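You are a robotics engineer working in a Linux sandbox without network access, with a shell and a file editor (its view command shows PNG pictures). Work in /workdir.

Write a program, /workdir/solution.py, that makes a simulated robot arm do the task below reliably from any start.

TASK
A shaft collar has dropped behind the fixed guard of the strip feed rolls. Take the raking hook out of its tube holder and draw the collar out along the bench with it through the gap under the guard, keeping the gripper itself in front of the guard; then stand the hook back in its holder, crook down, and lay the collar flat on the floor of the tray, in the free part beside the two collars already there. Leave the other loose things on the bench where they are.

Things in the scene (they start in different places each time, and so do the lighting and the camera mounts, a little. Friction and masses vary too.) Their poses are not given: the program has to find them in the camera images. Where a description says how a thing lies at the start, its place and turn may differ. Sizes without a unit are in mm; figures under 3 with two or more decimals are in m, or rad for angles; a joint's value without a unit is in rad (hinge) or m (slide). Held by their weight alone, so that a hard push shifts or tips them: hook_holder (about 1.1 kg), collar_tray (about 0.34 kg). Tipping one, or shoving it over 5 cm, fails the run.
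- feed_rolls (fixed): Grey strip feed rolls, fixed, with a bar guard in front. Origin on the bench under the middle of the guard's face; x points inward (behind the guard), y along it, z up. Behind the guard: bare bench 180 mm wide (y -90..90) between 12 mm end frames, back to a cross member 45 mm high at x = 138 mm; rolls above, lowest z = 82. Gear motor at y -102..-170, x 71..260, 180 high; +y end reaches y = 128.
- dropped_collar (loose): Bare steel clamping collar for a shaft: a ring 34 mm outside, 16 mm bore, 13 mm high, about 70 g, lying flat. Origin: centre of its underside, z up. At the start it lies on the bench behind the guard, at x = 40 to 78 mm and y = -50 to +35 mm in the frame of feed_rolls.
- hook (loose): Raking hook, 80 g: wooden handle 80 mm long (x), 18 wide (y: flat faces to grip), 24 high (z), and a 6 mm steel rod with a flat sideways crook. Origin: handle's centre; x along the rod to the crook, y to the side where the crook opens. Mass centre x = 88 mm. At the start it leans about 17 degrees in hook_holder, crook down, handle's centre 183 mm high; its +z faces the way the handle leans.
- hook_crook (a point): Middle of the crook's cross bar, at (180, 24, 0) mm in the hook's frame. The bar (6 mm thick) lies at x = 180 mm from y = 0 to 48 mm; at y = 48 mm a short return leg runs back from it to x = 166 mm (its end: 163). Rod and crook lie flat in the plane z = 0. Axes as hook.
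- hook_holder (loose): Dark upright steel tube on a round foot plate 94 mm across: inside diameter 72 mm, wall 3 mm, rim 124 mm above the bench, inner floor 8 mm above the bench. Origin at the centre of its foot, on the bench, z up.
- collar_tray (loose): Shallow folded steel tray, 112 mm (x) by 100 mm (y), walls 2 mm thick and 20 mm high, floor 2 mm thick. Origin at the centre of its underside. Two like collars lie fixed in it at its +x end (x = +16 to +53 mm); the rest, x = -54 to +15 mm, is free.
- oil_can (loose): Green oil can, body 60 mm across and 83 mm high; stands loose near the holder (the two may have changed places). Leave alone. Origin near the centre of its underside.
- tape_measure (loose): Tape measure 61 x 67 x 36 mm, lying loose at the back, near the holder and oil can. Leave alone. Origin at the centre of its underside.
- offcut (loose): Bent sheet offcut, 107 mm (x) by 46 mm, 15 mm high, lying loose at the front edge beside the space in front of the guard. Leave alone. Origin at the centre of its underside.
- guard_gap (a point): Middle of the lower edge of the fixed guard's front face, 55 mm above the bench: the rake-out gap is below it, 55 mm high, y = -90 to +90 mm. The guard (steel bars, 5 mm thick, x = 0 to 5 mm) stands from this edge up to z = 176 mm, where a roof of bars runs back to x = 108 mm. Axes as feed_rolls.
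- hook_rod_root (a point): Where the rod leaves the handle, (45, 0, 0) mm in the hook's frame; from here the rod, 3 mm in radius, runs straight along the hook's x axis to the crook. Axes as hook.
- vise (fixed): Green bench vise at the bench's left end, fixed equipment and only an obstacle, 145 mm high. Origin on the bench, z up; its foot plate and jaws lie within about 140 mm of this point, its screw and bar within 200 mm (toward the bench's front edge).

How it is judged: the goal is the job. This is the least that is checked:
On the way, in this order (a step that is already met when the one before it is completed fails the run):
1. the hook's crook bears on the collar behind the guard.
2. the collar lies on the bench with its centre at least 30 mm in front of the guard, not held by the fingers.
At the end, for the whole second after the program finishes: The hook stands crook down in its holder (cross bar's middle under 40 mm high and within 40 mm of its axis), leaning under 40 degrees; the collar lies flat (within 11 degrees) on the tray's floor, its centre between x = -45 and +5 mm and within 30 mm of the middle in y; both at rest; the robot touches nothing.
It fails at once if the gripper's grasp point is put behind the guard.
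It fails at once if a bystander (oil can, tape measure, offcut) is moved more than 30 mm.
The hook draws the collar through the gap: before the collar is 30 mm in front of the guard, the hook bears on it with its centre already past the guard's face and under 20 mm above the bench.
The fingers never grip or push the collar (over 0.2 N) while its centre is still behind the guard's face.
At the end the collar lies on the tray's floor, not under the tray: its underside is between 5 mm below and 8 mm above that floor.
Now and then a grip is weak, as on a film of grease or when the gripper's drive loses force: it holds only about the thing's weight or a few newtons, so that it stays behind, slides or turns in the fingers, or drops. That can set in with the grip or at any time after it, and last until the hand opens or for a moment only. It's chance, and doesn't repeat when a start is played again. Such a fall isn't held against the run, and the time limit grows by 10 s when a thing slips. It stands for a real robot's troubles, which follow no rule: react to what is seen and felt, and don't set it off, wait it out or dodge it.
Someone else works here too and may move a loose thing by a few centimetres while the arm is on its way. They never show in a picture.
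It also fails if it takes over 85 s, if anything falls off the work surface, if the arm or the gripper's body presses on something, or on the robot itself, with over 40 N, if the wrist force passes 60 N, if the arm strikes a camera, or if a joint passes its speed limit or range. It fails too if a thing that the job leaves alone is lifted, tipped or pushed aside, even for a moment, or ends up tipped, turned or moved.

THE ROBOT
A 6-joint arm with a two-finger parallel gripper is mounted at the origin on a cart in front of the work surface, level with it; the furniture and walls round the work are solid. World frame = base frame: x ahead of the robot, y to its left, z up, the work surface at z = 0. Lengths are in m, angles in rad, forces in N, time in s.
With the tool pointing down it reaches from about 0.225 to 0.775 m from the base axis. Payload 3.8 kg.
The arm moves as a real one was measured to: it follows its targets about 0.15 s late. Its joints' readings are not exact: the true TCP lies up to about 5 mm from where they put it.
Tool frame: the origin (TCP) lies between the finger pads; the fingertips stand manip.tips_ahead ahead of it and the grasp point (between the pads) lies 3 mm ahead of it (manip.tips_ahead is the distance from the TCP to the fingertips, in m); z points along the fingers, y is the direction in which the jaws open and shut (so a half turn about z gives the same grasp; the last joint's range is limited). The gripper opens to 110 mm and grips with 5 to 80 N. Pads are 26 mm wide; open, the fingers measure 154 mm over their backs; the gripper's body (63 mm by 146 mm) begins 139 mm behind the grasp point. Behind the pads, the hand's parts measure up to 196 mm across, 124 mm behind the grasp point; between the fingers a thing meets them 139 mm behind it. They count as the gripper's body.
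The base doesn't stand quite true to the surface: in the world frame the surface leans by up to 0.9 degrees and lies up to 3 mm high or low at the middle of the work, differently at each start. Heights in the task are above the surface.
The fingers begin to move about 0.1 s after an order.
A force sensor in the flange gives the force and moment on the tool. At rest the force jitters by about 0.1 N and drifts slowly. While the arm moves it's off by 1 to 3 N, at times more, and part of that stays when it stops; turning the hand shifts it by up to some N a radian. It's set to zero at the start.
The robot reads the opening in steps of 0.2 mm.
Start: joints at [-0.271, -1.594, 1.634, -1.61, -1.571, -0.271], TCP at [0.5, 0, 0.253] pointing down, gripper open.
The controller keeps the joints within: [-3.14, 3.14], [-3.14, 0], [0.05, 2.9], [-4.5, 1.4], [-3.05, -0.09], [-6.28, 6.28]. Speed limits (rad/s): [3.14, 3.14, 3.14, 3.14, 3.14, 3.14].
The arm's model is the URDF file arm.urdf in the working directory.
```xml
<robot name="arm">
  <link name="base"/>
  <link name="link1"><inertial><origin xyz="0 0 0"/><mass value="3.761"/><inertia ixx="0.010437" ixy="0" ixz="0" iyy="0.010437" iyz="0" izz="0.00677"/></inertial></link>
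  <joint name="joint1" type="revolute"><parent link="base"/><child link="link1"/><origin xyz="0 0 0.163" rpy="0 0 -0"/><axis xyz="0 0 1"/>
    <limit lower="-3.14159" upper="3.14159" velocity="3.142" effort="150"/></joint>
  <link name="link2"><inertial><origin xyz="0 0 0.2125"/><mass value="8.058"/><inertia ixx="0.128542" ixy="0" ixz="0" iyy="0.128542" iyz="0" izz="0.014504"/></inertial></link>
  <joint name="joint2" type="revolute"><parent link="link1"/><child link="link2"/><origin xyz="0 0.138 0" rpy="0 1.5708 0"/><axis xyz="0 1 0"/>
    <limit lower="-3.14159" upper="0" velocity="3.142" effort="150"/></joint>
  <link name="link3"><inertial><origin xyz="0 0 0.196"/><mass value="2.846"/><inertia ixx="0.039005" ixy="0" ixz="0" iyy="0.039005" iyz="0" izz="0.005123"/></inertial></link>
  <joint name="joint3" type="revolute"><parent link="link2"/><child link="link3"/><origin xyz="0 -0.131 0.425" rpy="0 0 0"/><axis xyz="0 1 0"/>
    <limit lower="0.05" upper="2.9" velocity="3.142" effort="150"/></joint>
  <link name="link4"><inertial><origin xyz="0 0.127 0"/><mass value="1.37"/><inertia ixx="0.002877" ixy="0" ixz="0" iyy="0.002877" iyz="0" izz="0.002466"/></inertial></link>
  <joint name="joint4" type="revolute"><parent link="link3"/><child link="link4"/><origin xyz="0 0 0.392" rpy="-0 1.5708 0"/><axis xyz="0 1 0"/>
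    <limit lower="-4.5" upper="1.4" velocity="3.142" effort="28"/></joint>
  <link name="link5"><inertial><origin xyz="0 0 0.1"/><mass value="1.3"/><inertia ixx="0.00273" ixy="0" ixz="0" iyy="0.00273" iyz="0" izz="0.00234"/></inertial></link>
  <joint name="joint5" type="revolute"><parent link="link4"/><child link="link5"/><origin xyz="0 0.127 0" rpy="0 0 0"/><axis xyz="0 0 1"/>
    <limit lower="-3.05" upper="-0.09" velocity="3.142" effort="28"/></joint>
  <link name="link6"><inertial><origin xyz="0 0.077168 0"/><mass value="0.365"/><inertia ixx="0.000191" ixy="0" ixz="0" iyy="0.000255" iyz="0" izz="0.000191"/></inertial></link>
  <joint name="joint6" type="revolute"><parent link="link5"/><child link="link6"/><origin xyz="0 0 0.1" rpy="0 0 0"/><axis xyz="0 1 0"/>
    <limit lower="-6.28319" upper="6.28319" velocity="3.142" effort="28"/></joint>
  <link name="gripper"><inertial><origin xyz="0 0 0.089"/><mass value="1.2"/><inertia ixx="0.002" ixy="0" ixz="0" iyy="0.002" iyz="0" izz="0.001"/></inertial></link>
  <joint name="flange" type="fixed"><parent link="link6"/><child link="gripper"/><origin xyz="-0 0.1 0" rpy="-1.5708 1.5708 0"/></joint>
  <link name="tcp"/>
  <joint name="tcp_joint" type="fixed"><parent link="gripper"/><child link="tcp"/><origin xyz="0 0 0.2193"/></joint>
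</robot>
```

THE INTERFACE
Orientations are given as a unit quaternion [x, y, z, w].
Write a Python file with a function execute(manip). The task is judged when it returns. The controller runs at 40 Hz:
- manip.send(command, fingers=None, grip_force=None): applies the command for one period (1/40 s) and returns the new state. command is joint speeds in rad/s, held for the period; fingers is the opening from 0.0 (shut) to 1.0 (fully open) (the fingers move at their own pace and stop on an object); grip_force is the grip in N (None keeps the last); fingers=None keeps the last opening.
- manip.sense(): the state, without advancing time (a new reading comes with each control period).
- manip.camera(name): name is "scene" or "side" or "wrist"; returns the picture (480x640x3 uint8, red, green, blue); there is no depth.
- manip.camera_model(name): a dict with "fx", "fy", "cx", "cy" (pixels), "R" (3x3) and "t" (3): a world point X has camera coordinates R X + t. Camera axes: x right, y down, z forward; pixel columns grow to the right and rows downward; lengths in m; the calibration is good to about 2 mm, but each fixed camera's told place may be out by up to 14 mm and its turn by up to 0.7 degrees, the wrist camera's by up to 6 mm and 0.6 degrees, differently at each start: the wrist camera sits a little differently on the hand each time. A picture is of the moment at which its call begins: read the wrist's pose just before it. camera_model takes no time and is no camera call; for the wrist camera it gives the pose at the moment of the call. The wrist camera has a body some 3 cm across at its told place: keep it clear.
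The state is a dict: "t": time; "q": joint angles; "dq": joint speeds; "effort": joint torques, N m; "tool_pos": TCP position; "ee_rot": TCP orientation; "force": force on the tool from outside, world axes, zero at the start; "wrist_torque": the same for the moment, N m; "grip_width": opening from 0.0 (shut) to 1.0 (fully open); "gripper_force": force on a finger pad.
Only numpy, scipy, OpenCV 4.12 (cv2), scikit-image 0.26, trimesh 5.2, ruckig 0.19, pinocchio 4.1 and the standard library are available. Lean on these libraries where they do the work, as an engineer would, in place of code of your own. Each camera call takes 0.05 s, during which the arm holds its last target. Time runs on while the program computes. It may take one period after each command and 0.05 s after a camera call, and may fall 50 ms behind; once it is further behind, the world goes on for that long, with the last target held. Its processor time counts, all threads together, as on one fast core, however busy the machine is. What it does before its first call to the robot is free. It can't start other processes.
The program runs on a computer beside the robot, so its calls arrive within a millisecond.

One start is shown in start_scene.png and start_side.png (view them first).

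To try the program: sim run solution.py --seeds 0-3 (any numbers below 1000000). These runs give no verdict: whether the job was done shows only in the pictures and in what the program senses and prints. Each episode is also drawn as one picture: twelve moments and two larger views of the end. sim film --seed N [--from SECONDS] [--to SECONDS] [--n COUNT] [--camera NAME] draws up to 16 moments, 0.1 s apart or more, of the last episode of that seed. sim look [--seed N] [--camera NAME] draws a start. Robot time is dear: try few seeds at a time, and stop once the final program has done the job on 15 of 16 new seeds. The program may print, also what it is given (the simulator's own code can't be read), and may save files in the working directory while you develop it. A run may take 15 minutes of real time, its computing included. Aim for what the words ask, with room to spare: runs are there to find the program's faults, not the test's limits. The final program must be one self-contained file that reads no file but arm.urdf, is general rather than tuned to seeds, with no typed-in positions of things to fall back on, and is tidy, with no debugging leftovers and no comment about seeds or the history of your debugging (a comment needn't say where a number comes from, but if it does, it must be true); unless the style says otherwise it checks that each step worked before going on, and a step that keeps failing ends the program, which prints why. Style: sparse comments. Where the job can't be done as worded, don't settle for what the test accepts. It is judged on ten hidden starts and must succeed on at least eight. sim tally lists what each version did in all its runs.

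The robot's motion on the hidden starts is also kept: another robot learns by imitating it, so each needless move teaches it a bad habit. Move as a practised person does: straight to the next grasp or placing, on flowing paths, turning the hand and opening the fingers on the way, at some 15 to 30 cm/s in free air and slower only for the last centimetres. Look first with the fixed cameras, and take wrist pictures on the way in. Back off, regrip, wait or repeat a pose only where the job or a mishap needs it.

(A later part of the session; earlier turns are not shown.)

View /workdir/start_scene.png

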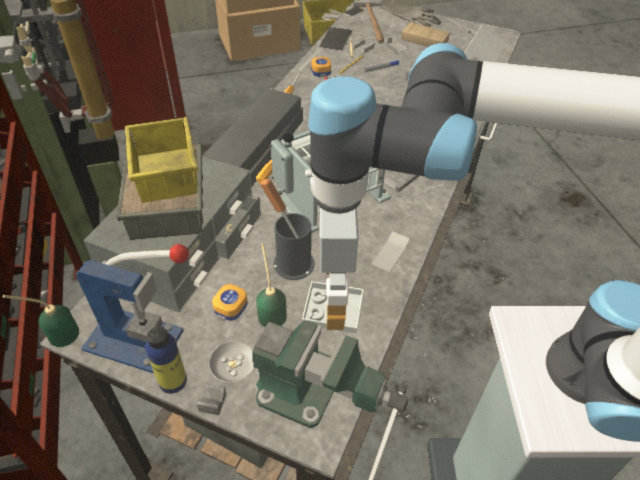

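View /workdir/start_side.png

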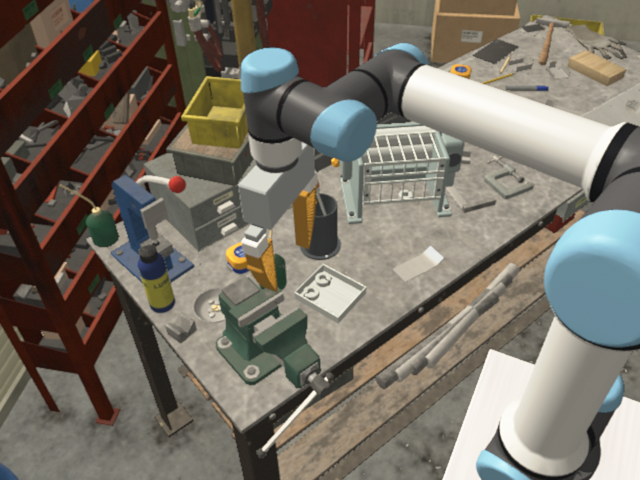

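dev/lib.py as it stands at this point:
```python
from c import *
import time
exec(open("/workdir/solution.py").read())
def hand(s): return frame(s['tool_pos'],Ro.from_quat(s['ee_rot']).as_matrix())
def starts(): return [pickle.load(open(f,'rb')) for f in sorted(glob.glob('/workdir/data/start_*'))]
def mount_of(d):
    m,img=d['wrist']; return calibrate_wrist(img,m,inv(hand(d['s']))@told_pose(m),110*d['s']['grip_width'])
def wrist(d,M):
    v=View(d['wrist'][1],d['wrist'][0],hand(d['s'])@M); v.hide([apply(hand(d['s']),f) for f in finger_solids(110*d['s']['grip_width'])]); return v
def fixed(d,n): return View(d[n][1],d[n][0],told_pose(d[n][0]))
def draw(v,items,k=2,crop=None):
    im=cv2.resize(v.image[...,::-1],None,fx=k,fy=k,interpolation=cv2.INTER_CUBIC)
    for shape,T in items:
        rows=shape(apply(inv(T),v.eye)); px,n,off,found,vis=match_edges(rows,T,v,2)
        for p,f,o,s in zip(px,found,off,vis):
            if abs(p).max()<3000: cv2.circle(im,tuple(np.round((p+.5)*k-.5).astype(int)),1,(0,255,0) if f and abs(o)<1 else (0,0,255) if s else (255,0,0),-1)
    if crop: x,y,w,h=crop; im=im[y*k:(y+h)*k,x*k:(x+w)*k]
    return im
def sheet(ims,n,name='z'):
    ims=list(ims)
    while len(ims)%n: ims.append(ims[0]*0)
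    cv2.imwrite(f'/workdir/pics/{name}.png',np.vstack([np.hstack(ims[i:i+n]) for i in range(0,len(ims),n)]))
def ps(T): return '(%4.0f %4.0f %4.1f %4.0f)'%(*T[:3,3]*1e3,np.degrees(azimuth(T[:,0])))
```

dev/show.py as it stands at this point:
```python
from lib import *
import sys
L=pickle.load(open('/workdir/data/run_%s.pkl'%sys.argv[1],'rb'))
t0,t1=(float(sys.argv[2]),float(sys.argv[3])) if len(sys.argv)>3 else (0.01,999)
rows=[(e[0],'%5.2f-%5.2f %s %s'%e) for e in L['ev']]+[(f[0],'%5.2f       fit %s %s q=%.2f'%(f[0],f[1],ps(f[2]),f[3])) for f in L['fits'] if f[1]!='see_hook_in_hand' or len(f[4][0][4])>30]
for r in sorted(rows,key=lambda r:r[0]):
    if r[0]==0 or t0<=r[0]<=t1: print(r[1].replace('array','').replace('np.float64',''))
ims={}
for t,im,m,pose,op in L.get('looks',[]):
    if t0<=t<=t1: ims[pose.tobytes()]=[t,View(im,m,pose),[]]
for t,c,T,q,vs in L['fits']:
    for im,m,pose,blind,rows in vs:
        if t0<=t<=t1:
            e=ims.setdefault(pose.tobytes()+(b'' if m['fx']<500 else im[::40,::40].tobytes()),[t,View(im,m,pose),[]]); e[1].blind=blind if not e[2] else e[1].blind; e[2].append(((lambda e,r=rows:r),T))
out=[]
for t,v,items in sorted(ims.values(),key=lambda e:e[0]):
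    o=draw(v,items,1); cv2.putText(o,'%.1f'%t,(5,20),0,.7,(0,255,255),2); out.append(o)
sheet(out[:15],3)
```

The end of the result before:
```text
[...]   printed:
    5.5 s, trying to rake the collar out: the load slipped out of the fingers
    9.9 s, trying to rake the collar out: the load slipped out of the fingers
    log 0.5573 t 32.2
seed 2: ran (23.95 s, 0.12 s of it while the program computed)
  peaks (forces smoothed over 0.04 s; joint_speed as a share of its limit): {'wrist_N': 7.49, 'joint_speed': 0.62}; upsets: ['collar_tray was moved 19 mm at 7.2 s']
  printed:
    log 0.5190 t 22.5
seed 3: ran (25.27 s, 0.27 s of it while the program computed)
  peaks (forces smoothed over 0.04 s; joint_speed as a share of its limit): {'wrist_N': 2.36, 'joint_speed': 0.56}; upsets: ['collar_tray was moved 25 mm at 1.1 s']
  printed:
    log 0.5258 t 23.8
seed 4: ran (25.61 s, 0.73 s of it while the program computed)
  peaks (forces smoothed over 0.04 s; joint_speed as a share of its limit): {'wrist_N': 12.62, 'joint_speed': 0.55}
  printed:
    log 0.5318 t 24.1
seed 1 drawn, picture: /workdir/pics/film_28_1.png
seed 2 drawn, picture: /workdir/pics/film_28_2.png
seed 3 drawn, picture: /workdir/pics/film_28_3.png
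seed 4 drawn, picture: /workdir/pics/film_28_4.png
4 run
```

```bash
cd /workdir/dev; python show.py 0.5573 | cut -c1-150; cat > ends.py <<'E'
from lib import *
import sys
o=[]
for k in sys.argv[1:]:
    L=pickle.load(open('/workdir/data/run_%s.pkl'%k,'rb')); (s,_),(c,_),(w,_)=L['end']
    a=cv2.resize(c[150:370,170:420,::-1],(340,300),interpolation=cv2.INTER_CUBIC); b=w[100:400,170:470,::-1]
    im=np.hstack([a,b]).copy(); cv2.putText(im,k,(5,20),0,.7,(0,255,255),2); o.append(im)
sheet(o,3 if len(o)>4 else 2,'e')
E
python ends.py 0.5573 0.5190 0.5258 0.5318
```

View /workdir/pics/e.png

View /workdir/pics/z.png

```text
 0.00- 0.00 move (([ 621., -234.,  261.]), ([-208.,  -12.,   -5.]), (0.0))
 0.00- 0.88 survey None
 0.00       fit calibrate_wrist (  -4    2 -2.0   -0) q=0.96
 0.00       fit find_holder ( 593 -212 -0.8   -0) q=0.86
 0.00       fit find_standing_hook ( 634 -250 173.1  161) q=1.00
 0.50       fit survey_bench ( 452 -139 -0.4   -3) q=0.89
 0.55       fit survey_bench ( 462 -138  1.9   -2) q=0.72
 0.68       fit <genexpr> ( 426 -363 -0.3  -55) q=0.83
 0.70       fit <genexpr> ( 426 -363 -0.3  -55) q=0.83
 0.80       fit survey_bench ( 355 -268  1.6 -100) q=0.86
 0.85       fit find_collar ( 442 -414 -0.1  -55) q=0.96
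 0.85       fit find_oil_can ( 631  -88 -1.0   -0) q=0.57
 0.88- 4.80 take_hook None
 2.70       fit find_holder ( 588 -227 -0.3   -0) q=0.87
 2.77- 2.77 move (([ 612., -253.,  232.]), ([-206.,  -17.,   -3.]), (0.0))
 2.77       fit find_standing_hook ( 626 -263 179.7  160) q=0.95
 3.40       fit find_holder ( 587 -228 -0.4   -0) q=0.91
 3.50- 3.50 move (([ 630., -266.,  174.]), ([-209.,  -12.,   -5.]), (0.0))
 3.50       fit find_standing_hook ( 630 -266 173.7  159) q=0.95
 4.53- 4.80 grip 15.690678733031676
 4.80- 4.80 move (([ 650., -275.,  318.]), ([-209.,  -12.,   -5.]), (0.0))
 4.80- 5.10 plan_rake (([-0.06,  0.06,  0.  ]), (-0.17453292519943295))
 4.80- 5.47 rake EXC Mishap('the load slipped out of the fingers')
 5.10- 5.12 travel 300
 5.12- 5.12 move (([ 358., -166.,  204.]), ([-65.,  41.,   0.]), ([-17.,  25.,   0.]))
 5.92- 7.08 find_loose_hook None
 5.92- 7.17 recover_hook None
 6.62       fit find_holder ( 587 -229 -0.7   -0) q=0.92
 7.08- 7.17 find_collar_at_guard None
 7.08       fit find_standing_hook ( 624 -268 172.6  156) q=0.88
 7.17- 7.17 move (([ 614., -253.,  256.]), ([-213.,  -12.,   -5.]), ([0., 0., 0.]))
 7.17- 7.17 travel 296
 7.17- 9.28 take_hook None
 7.17       fit find_collar ( 442 -415 -0.2  -55) q=1.00
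 7.50       fit find_holder ( 587 -228 -0.9   -0) q=0.94
 7.60- 7.60 move (([ 618., -258.,  226.]), ([-214.,  -11.,   -5.]), (0.0))
 7.60       fit find_standing_hook ( 624 -268 172.5  156) q=0.81
 8.03       fit find_holder ( 587 -228 -0.4   -0) q=0.99
 8.10- 8.10 move (([ 624., -268.,  174.]), ([-211.,  -12.,   -4.]), (0.0))
 8.10       fit find_standing_hook ( 624 -268 173.6  157) q=0.93
 9.00- 9.28 grip 15.027692307692307
 9.28- 9.28 move (([ 647., -278.,  318.]), ([-211.,  -12.,   -4.]), (0.0))
 9.28- 9.57 plan_rake (([-0.06,  0.06,  0.  ]), (-0.17453292519943295))
 9.28- 9.95 rake EXC Mishap('the load slipped out of the fingers')
 9.57- 9.60 travel 472
 9.60- 9.60 move (([ 359., -166.,  204.]), ([-65.,  41.,   0.]), ([-17.,  25.,   0.]))
10.40-11.57 find_loose_hook None
10.40-11.68 recover_hook None
11.10       fit find_holder ( 587 -229 -0.7   -0) q=0.95
11.57-11.68 find_collar_at_guard None
11.57       fit find_standing_hook ( 621 -270 172.8  153) q=0.82
11.68-11.68 move (([ 610., -256.,  256.]), ([-214.,  -12.,   -4.]), ([0., 0., 0.]))
11.68-11.68 travel 468
11.68-13.65 take_hook None
11.68       fit find_collar ( 521 -310 -0.3  -55) q=0.43
12.00       fit find_holder ( 586 -228 -1.2   -0) q=0.95
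12.10-12.10 move (([ 613., -261.,  226.]), ([-213.,  -12.,   -4.]), (0.0))
12.10       fit find_standing_hook ( 621 -270 172.4  153) q=0.88
12.53       fit find_holder ( 587 -228 -0.5   -0) q=0.92
12.62-12.62 move (([ 621., -269.,  174.]), ([-213.,  -12.,   -4.]), (0.0))
12.62       fit find_standing_hook ( 621 -269 173.7  153) q=0.95
13.38-13.65 grip 15.027692307692307
13.65-13.65 move (([ 645., -281.,  318.]), ([-213.,  -12.,   -4.]), (0.0))
13.65-14.03 plan_rake (([-0.06,  0.06,  0.  ]), (-0.17453292519943295))
13.65-21.02 rake None
14.03-14.07 travel 640
14.07-14.07 move (([ 359., -166.,  204.]), ([-65.,  41.,  -0.]), ([-17.,  25.,   0.]))
14.75-14.75 see_hook_in_hand (([ 0.2,  0.1, -0.4]), (37.1), ([-108.4,  -23.7,  143.1]))
14.75       fit see_hook_in_hand ( 643 -281 313.6  154) q=0.86
15.80-15.80 see_hook_in_hand (([-0.1,  0.2, -0.7]), (36.8), ([-108. ,  -23.5,  143.4]))
15.80-15.80 move (([ 363., -177.,   69.]), ([-65.,  40.,  -0.]), (0.0))
15.80       fit see_hook_in_hand ( 489 -201 263.0 -139) q=0.71
16.82-16.82 see_hook_in_hand (([-0.5,  0.2, -1.2]), (37.2), ([-109.5,  -23.2,  142.1]))
16.82       fit see_hook_in_hand ( 362 -167 195.6  -67) q=0.71
16.93       fit see_rolls ( 423 -362  3.2  -54) q=0.93
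16.95-17.23 plan_rake (([-0.06,  0.06,  0.  ]), (-0.17453292519943295))
16.95       fit see_flat ( 351 -268  1.8 -100) q=0.81
16.95       fit see_collar ( 440 -412  3.6  -54) q=1.00
17.57-17.57 see_hook_in_hand (([-0.7,  0.2, -1.6]), (36.6), ([-108.2,  -23.3,  142.8]))
17.57-17.57 move (([ 404., -268.,   63.]), ([-65.,  42.,  -0.]), (0.0))
17.57       fit see_hook_in_hand ( 361 -175 86.9  -65) q=0.67
18.35-18.35 move (([ 406., -273.,   61.]), ([-65.,  36.,  -0.]), (0.0))
18.35-18.35 move (([ 394., -134.,   69.]), ([-65.,  32.,  -0.]), (0.0))
18.35       fit see_collar ( 440 -412  3.6  -54) q=1.00
20.43-20.43 move (([ 396., -138.,  114.]), ([-65.,  32.,  -0.]), (0.0))
20.93-20.93 see_hook_in_hand (([-0.8,  0.1, -1.8]), (36.9), ([-109.2,  -23. ,  142.1]))
20.93       fit see_hook_in_hand ( 395 -136 89.6  -64) q=0.65
20.93       fit see_collar ( 433 -281  2.2  -54) q=0.32
21.02-21.12 travel 869
21.02-25.20 stow_hook None
21.02-25.20 put_hook_back None
21.02       fit find_collar ( 430 -281  2.1  -54) q=1.00
21.12-21.12 move (([ 604., -181.,  329.]), ([-81., -24.,   0.]), ([-17.,  24.,  50.]))
22.00-22.07 see_hook_in_hand (([-0.8,  0.1, -1.9]), (36.5), ([-108.2,  -23.2,  142.7]))
22.00       fit see_hook_in_hand ( 467 -133 252.9  -71) q=0.67
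22.10       fit find_holder ( 588 -224 -0.2   -0) q=0.96
22.10       fit see_flat ( 459 -138  2.1   -2) q=0.71
22.15       fit see_flat ( 459 -139  1.6   -2) q=0.77
22.80-22.88 see_hook_in_hand (([-1. ,  0.1, -2. ]), (36.6), ([-108.7,  -23.5,  142.3]))
22.88       fit see_hook_in_hand ( 599 -177 329.2  -80) q=0.82
22.90-22.90 move (([ 606., -184.,  204.]), ([-81., -24.,  -0.]), (0.0))
22.90-22.90 move (([ 607., -186.,  187.]), ([-81., -24.,  -0.]), (0.0))
22.90       fit find_holder ( 589 -225 -0.3   -0) q=0.98
24.73-24.73 move (([ 611., -216.,  255.]), ([-81., -24.,  -0.]), (0.0))
25.20-25.27 travel 1021
25.20-28.35 take_collar None
25.20-32.23 put_collar_away None
25.27-25.27 move (([ 428., -279.,  128.]), ([-44.,   7.,   0.]), ([ 0.,  0., 50.]))
25.27-25.27 move (([ 428., -279.,   58.]), ([-44.,   7.,   0.]), (0.0))
26.88-26.88 move (([ 426., -280.,   28.]), ([-34.,   7.,   0.]), (0.0))
26.88       fit see_collar ( 428 -281  2.2  -54) q=0.98
28.07-28.35 grip 27.40343891402715
28.35-28.35 move (([ 426., -280.,   73.]), ([-34.,   7.,   0.]), (0.0))
28.35-28.35 move (([ 436., -138.,   84.]), ([-2.,  7.,  0.]), ([0., 0., 0.]))
28.35-28.35 travel 1138
28.35-32.23 lay_collar None
29.48-29.48 move (([ 436., -137.,   37.]), ([-2.,  7.,  0.]), (0.0))
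29.48-29.48 move (([ 436., -137.,   28.]), ([-2.,  7.,  0.]), (0.0))
29.48       fit see_flat ( 459 -138  3.9   -2) q=0.83
31.00-31.00 halt [ 435.9 -137.4   29.6]
31.20-31.20 move (([ 436., -137.,  110.]), ([-2.,  7.,  0.]), (0.0))
32.12       fit see_collar ( 439 -138  5.9   -2) q=0.58
32.23       fit find_collar ( 439 -138  5.9   -2) q=0.56
```

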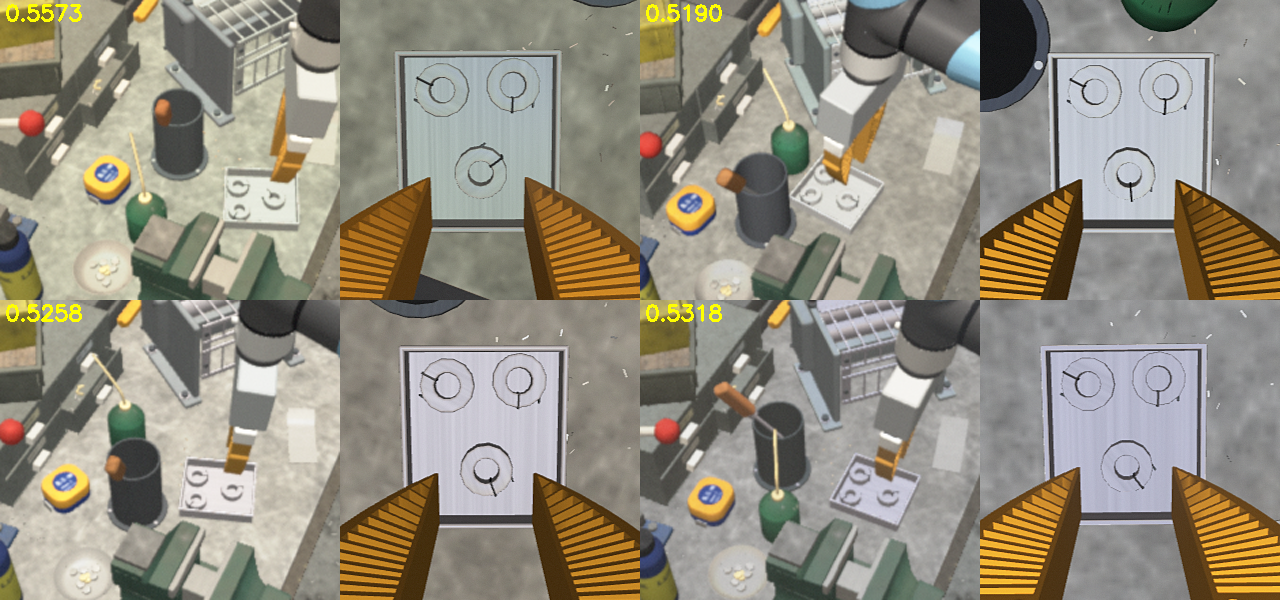

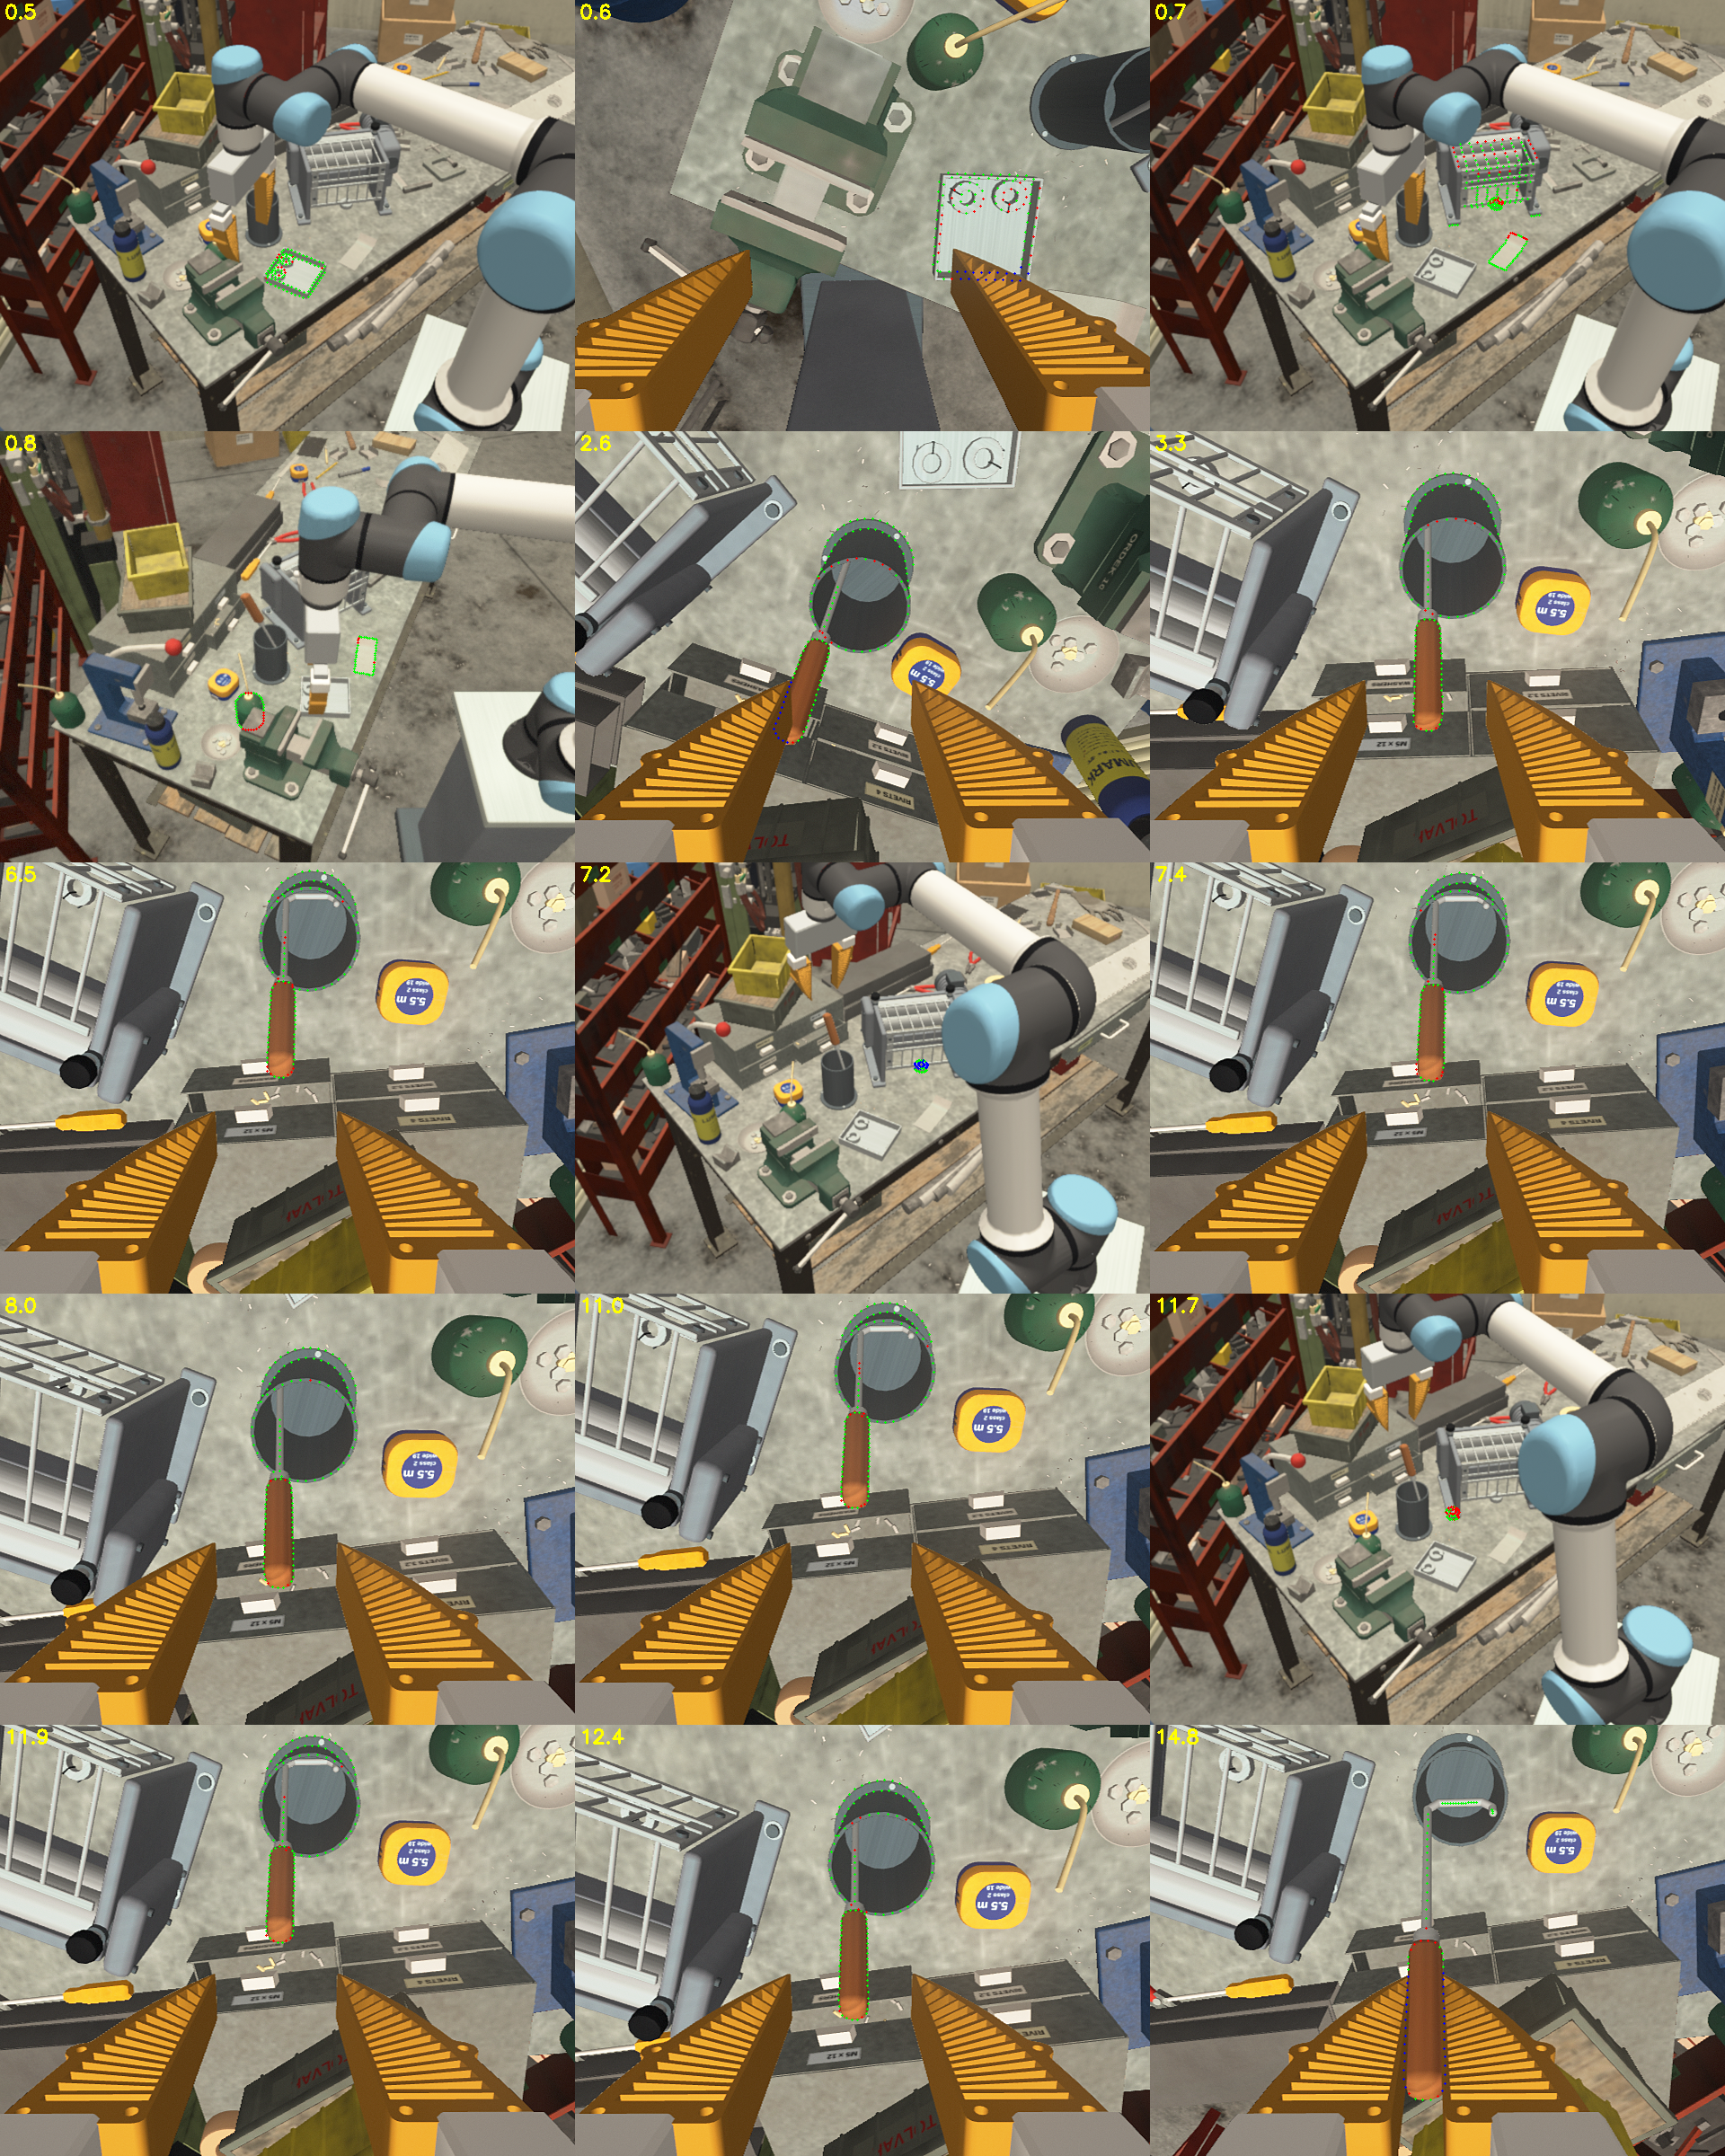

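```bash
cd /workdir/dev; cat > speed.py <<'E'
from lib import *
import sys
rows=[]
for k in sys.argv[1:]:
    L=pickle.load(open('/workdir/data/run_%s.pkl'%k,'rb')); S=[s for s,_,_ in L['steps']]
    t=np.array([s['t'] for s in S]); p=np.array([s['tool_pos'] for s in S]); R=Ro.from_quat([s['ee_rot'] for s in S])
    v=np.linalg.norm(np.diff(p,axis=0),axis=1)/np.diff(t); w=(R[1:]*R[:-1].inv()).magnitude()/np.diff(t); q=np.array([s['q'] for s in S])
    im=np.full((300,1900,3),255,np.uint8); sc=1880/max(t[-1],26)
    for y in (.1,.2,.3): cv2.line(im,(0,int(290-y*700)),(1900,int(290-y*700)),(220,220,220))
    for x in range(int(t[-1])+1): cv2.putText(im,str(x),(int(x*sc),12),0,.4,(0,0,0))
    for y,c in ((v*700,(255,0,0)),(w*80,(0,160,0)),(p[1:,2]*700,(150,150,150)),(np.array([s['grip_width'] for s in S[1:]])*100,(0,140,255))): cv2.polylines(im,[np.c_[t[1:]*sc,290-y].astype(np.int32)],False,c,1,cv2.LINE_AA)
    for l in L['looks']: cv2.line(im,(int(l[0]*sc),280),(int(l[0]*sc),300),(0,0,255),2)
    rows.append(im); print(k,'q3',q[:,2].min().round(2),q[:,2].max().round(2),'q6',q[:,5].min().round(1),q[:,5].max().round(1),'gaps',[(round(a,1),round(b,2)) for a,b in zip(t,np.diff(t)) if b>.11],'grips',[round(e[3],1) for e in L['ev'] if e[2]=='grip'],'t0',t[0])
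sheet(rows,1,'s')
E
python speed.py 0.5190 0.5258 0.5318; python - <<'E'
from lib import *
o=[]
for k in ('0.5573','0.5318'):
  L=pickle.load(open('/workdir/data/run_%s.pkl'%k,'rb')); F=[f for f in L['fits'] if f[1]=='see_hook_in_hand' and len(f[4][0][4])>30]; print([round(f[3],2) for f in F])
  for t,c,T,q,vs in (F[0],F[3],F[4],F[-1]):
    im,m,pose,blind,rows=vs[0]; o.append(draw(View(im,m,pose,blind),[(hook_shape,T)],2,(280,50,120,390)))
sheet(o,8)
E
```

View /workdir/pics/s.png

View /workdir/pics/z.png

```text
0.5190 q3 0.8 2.57 q6 -2.3 1.1 gaps [] grips [15.7, 29.8] t0 0.3
0.5258 q3 0.77 2.62 q6 -0.6 3.3 gaps [(np.float64(23.6), np.float64(0.15))] grips [15.7, 30.1] t0 0.3083
0.5318 q3 0.97 2.56 q6 -0.3 3.3 gaps [(np.float64(7.9), np.float64(0.17)), (np.float64(13.4), np.float64(0.15))] grips [15.7, 30.1] t0 0.5583
[np.float64(0.86), np.float64(0.71), np.float64(0.71), np.float64(0.67), np.float64(0.65), np.float64(0.67), np.float64(0.82)]
[np.float64(0.88), np.float64(0.76), np.float64(0.94), np.float64(0.96), np.float64(0.88), np.float64(0.9), np.float64(0.9)]
```

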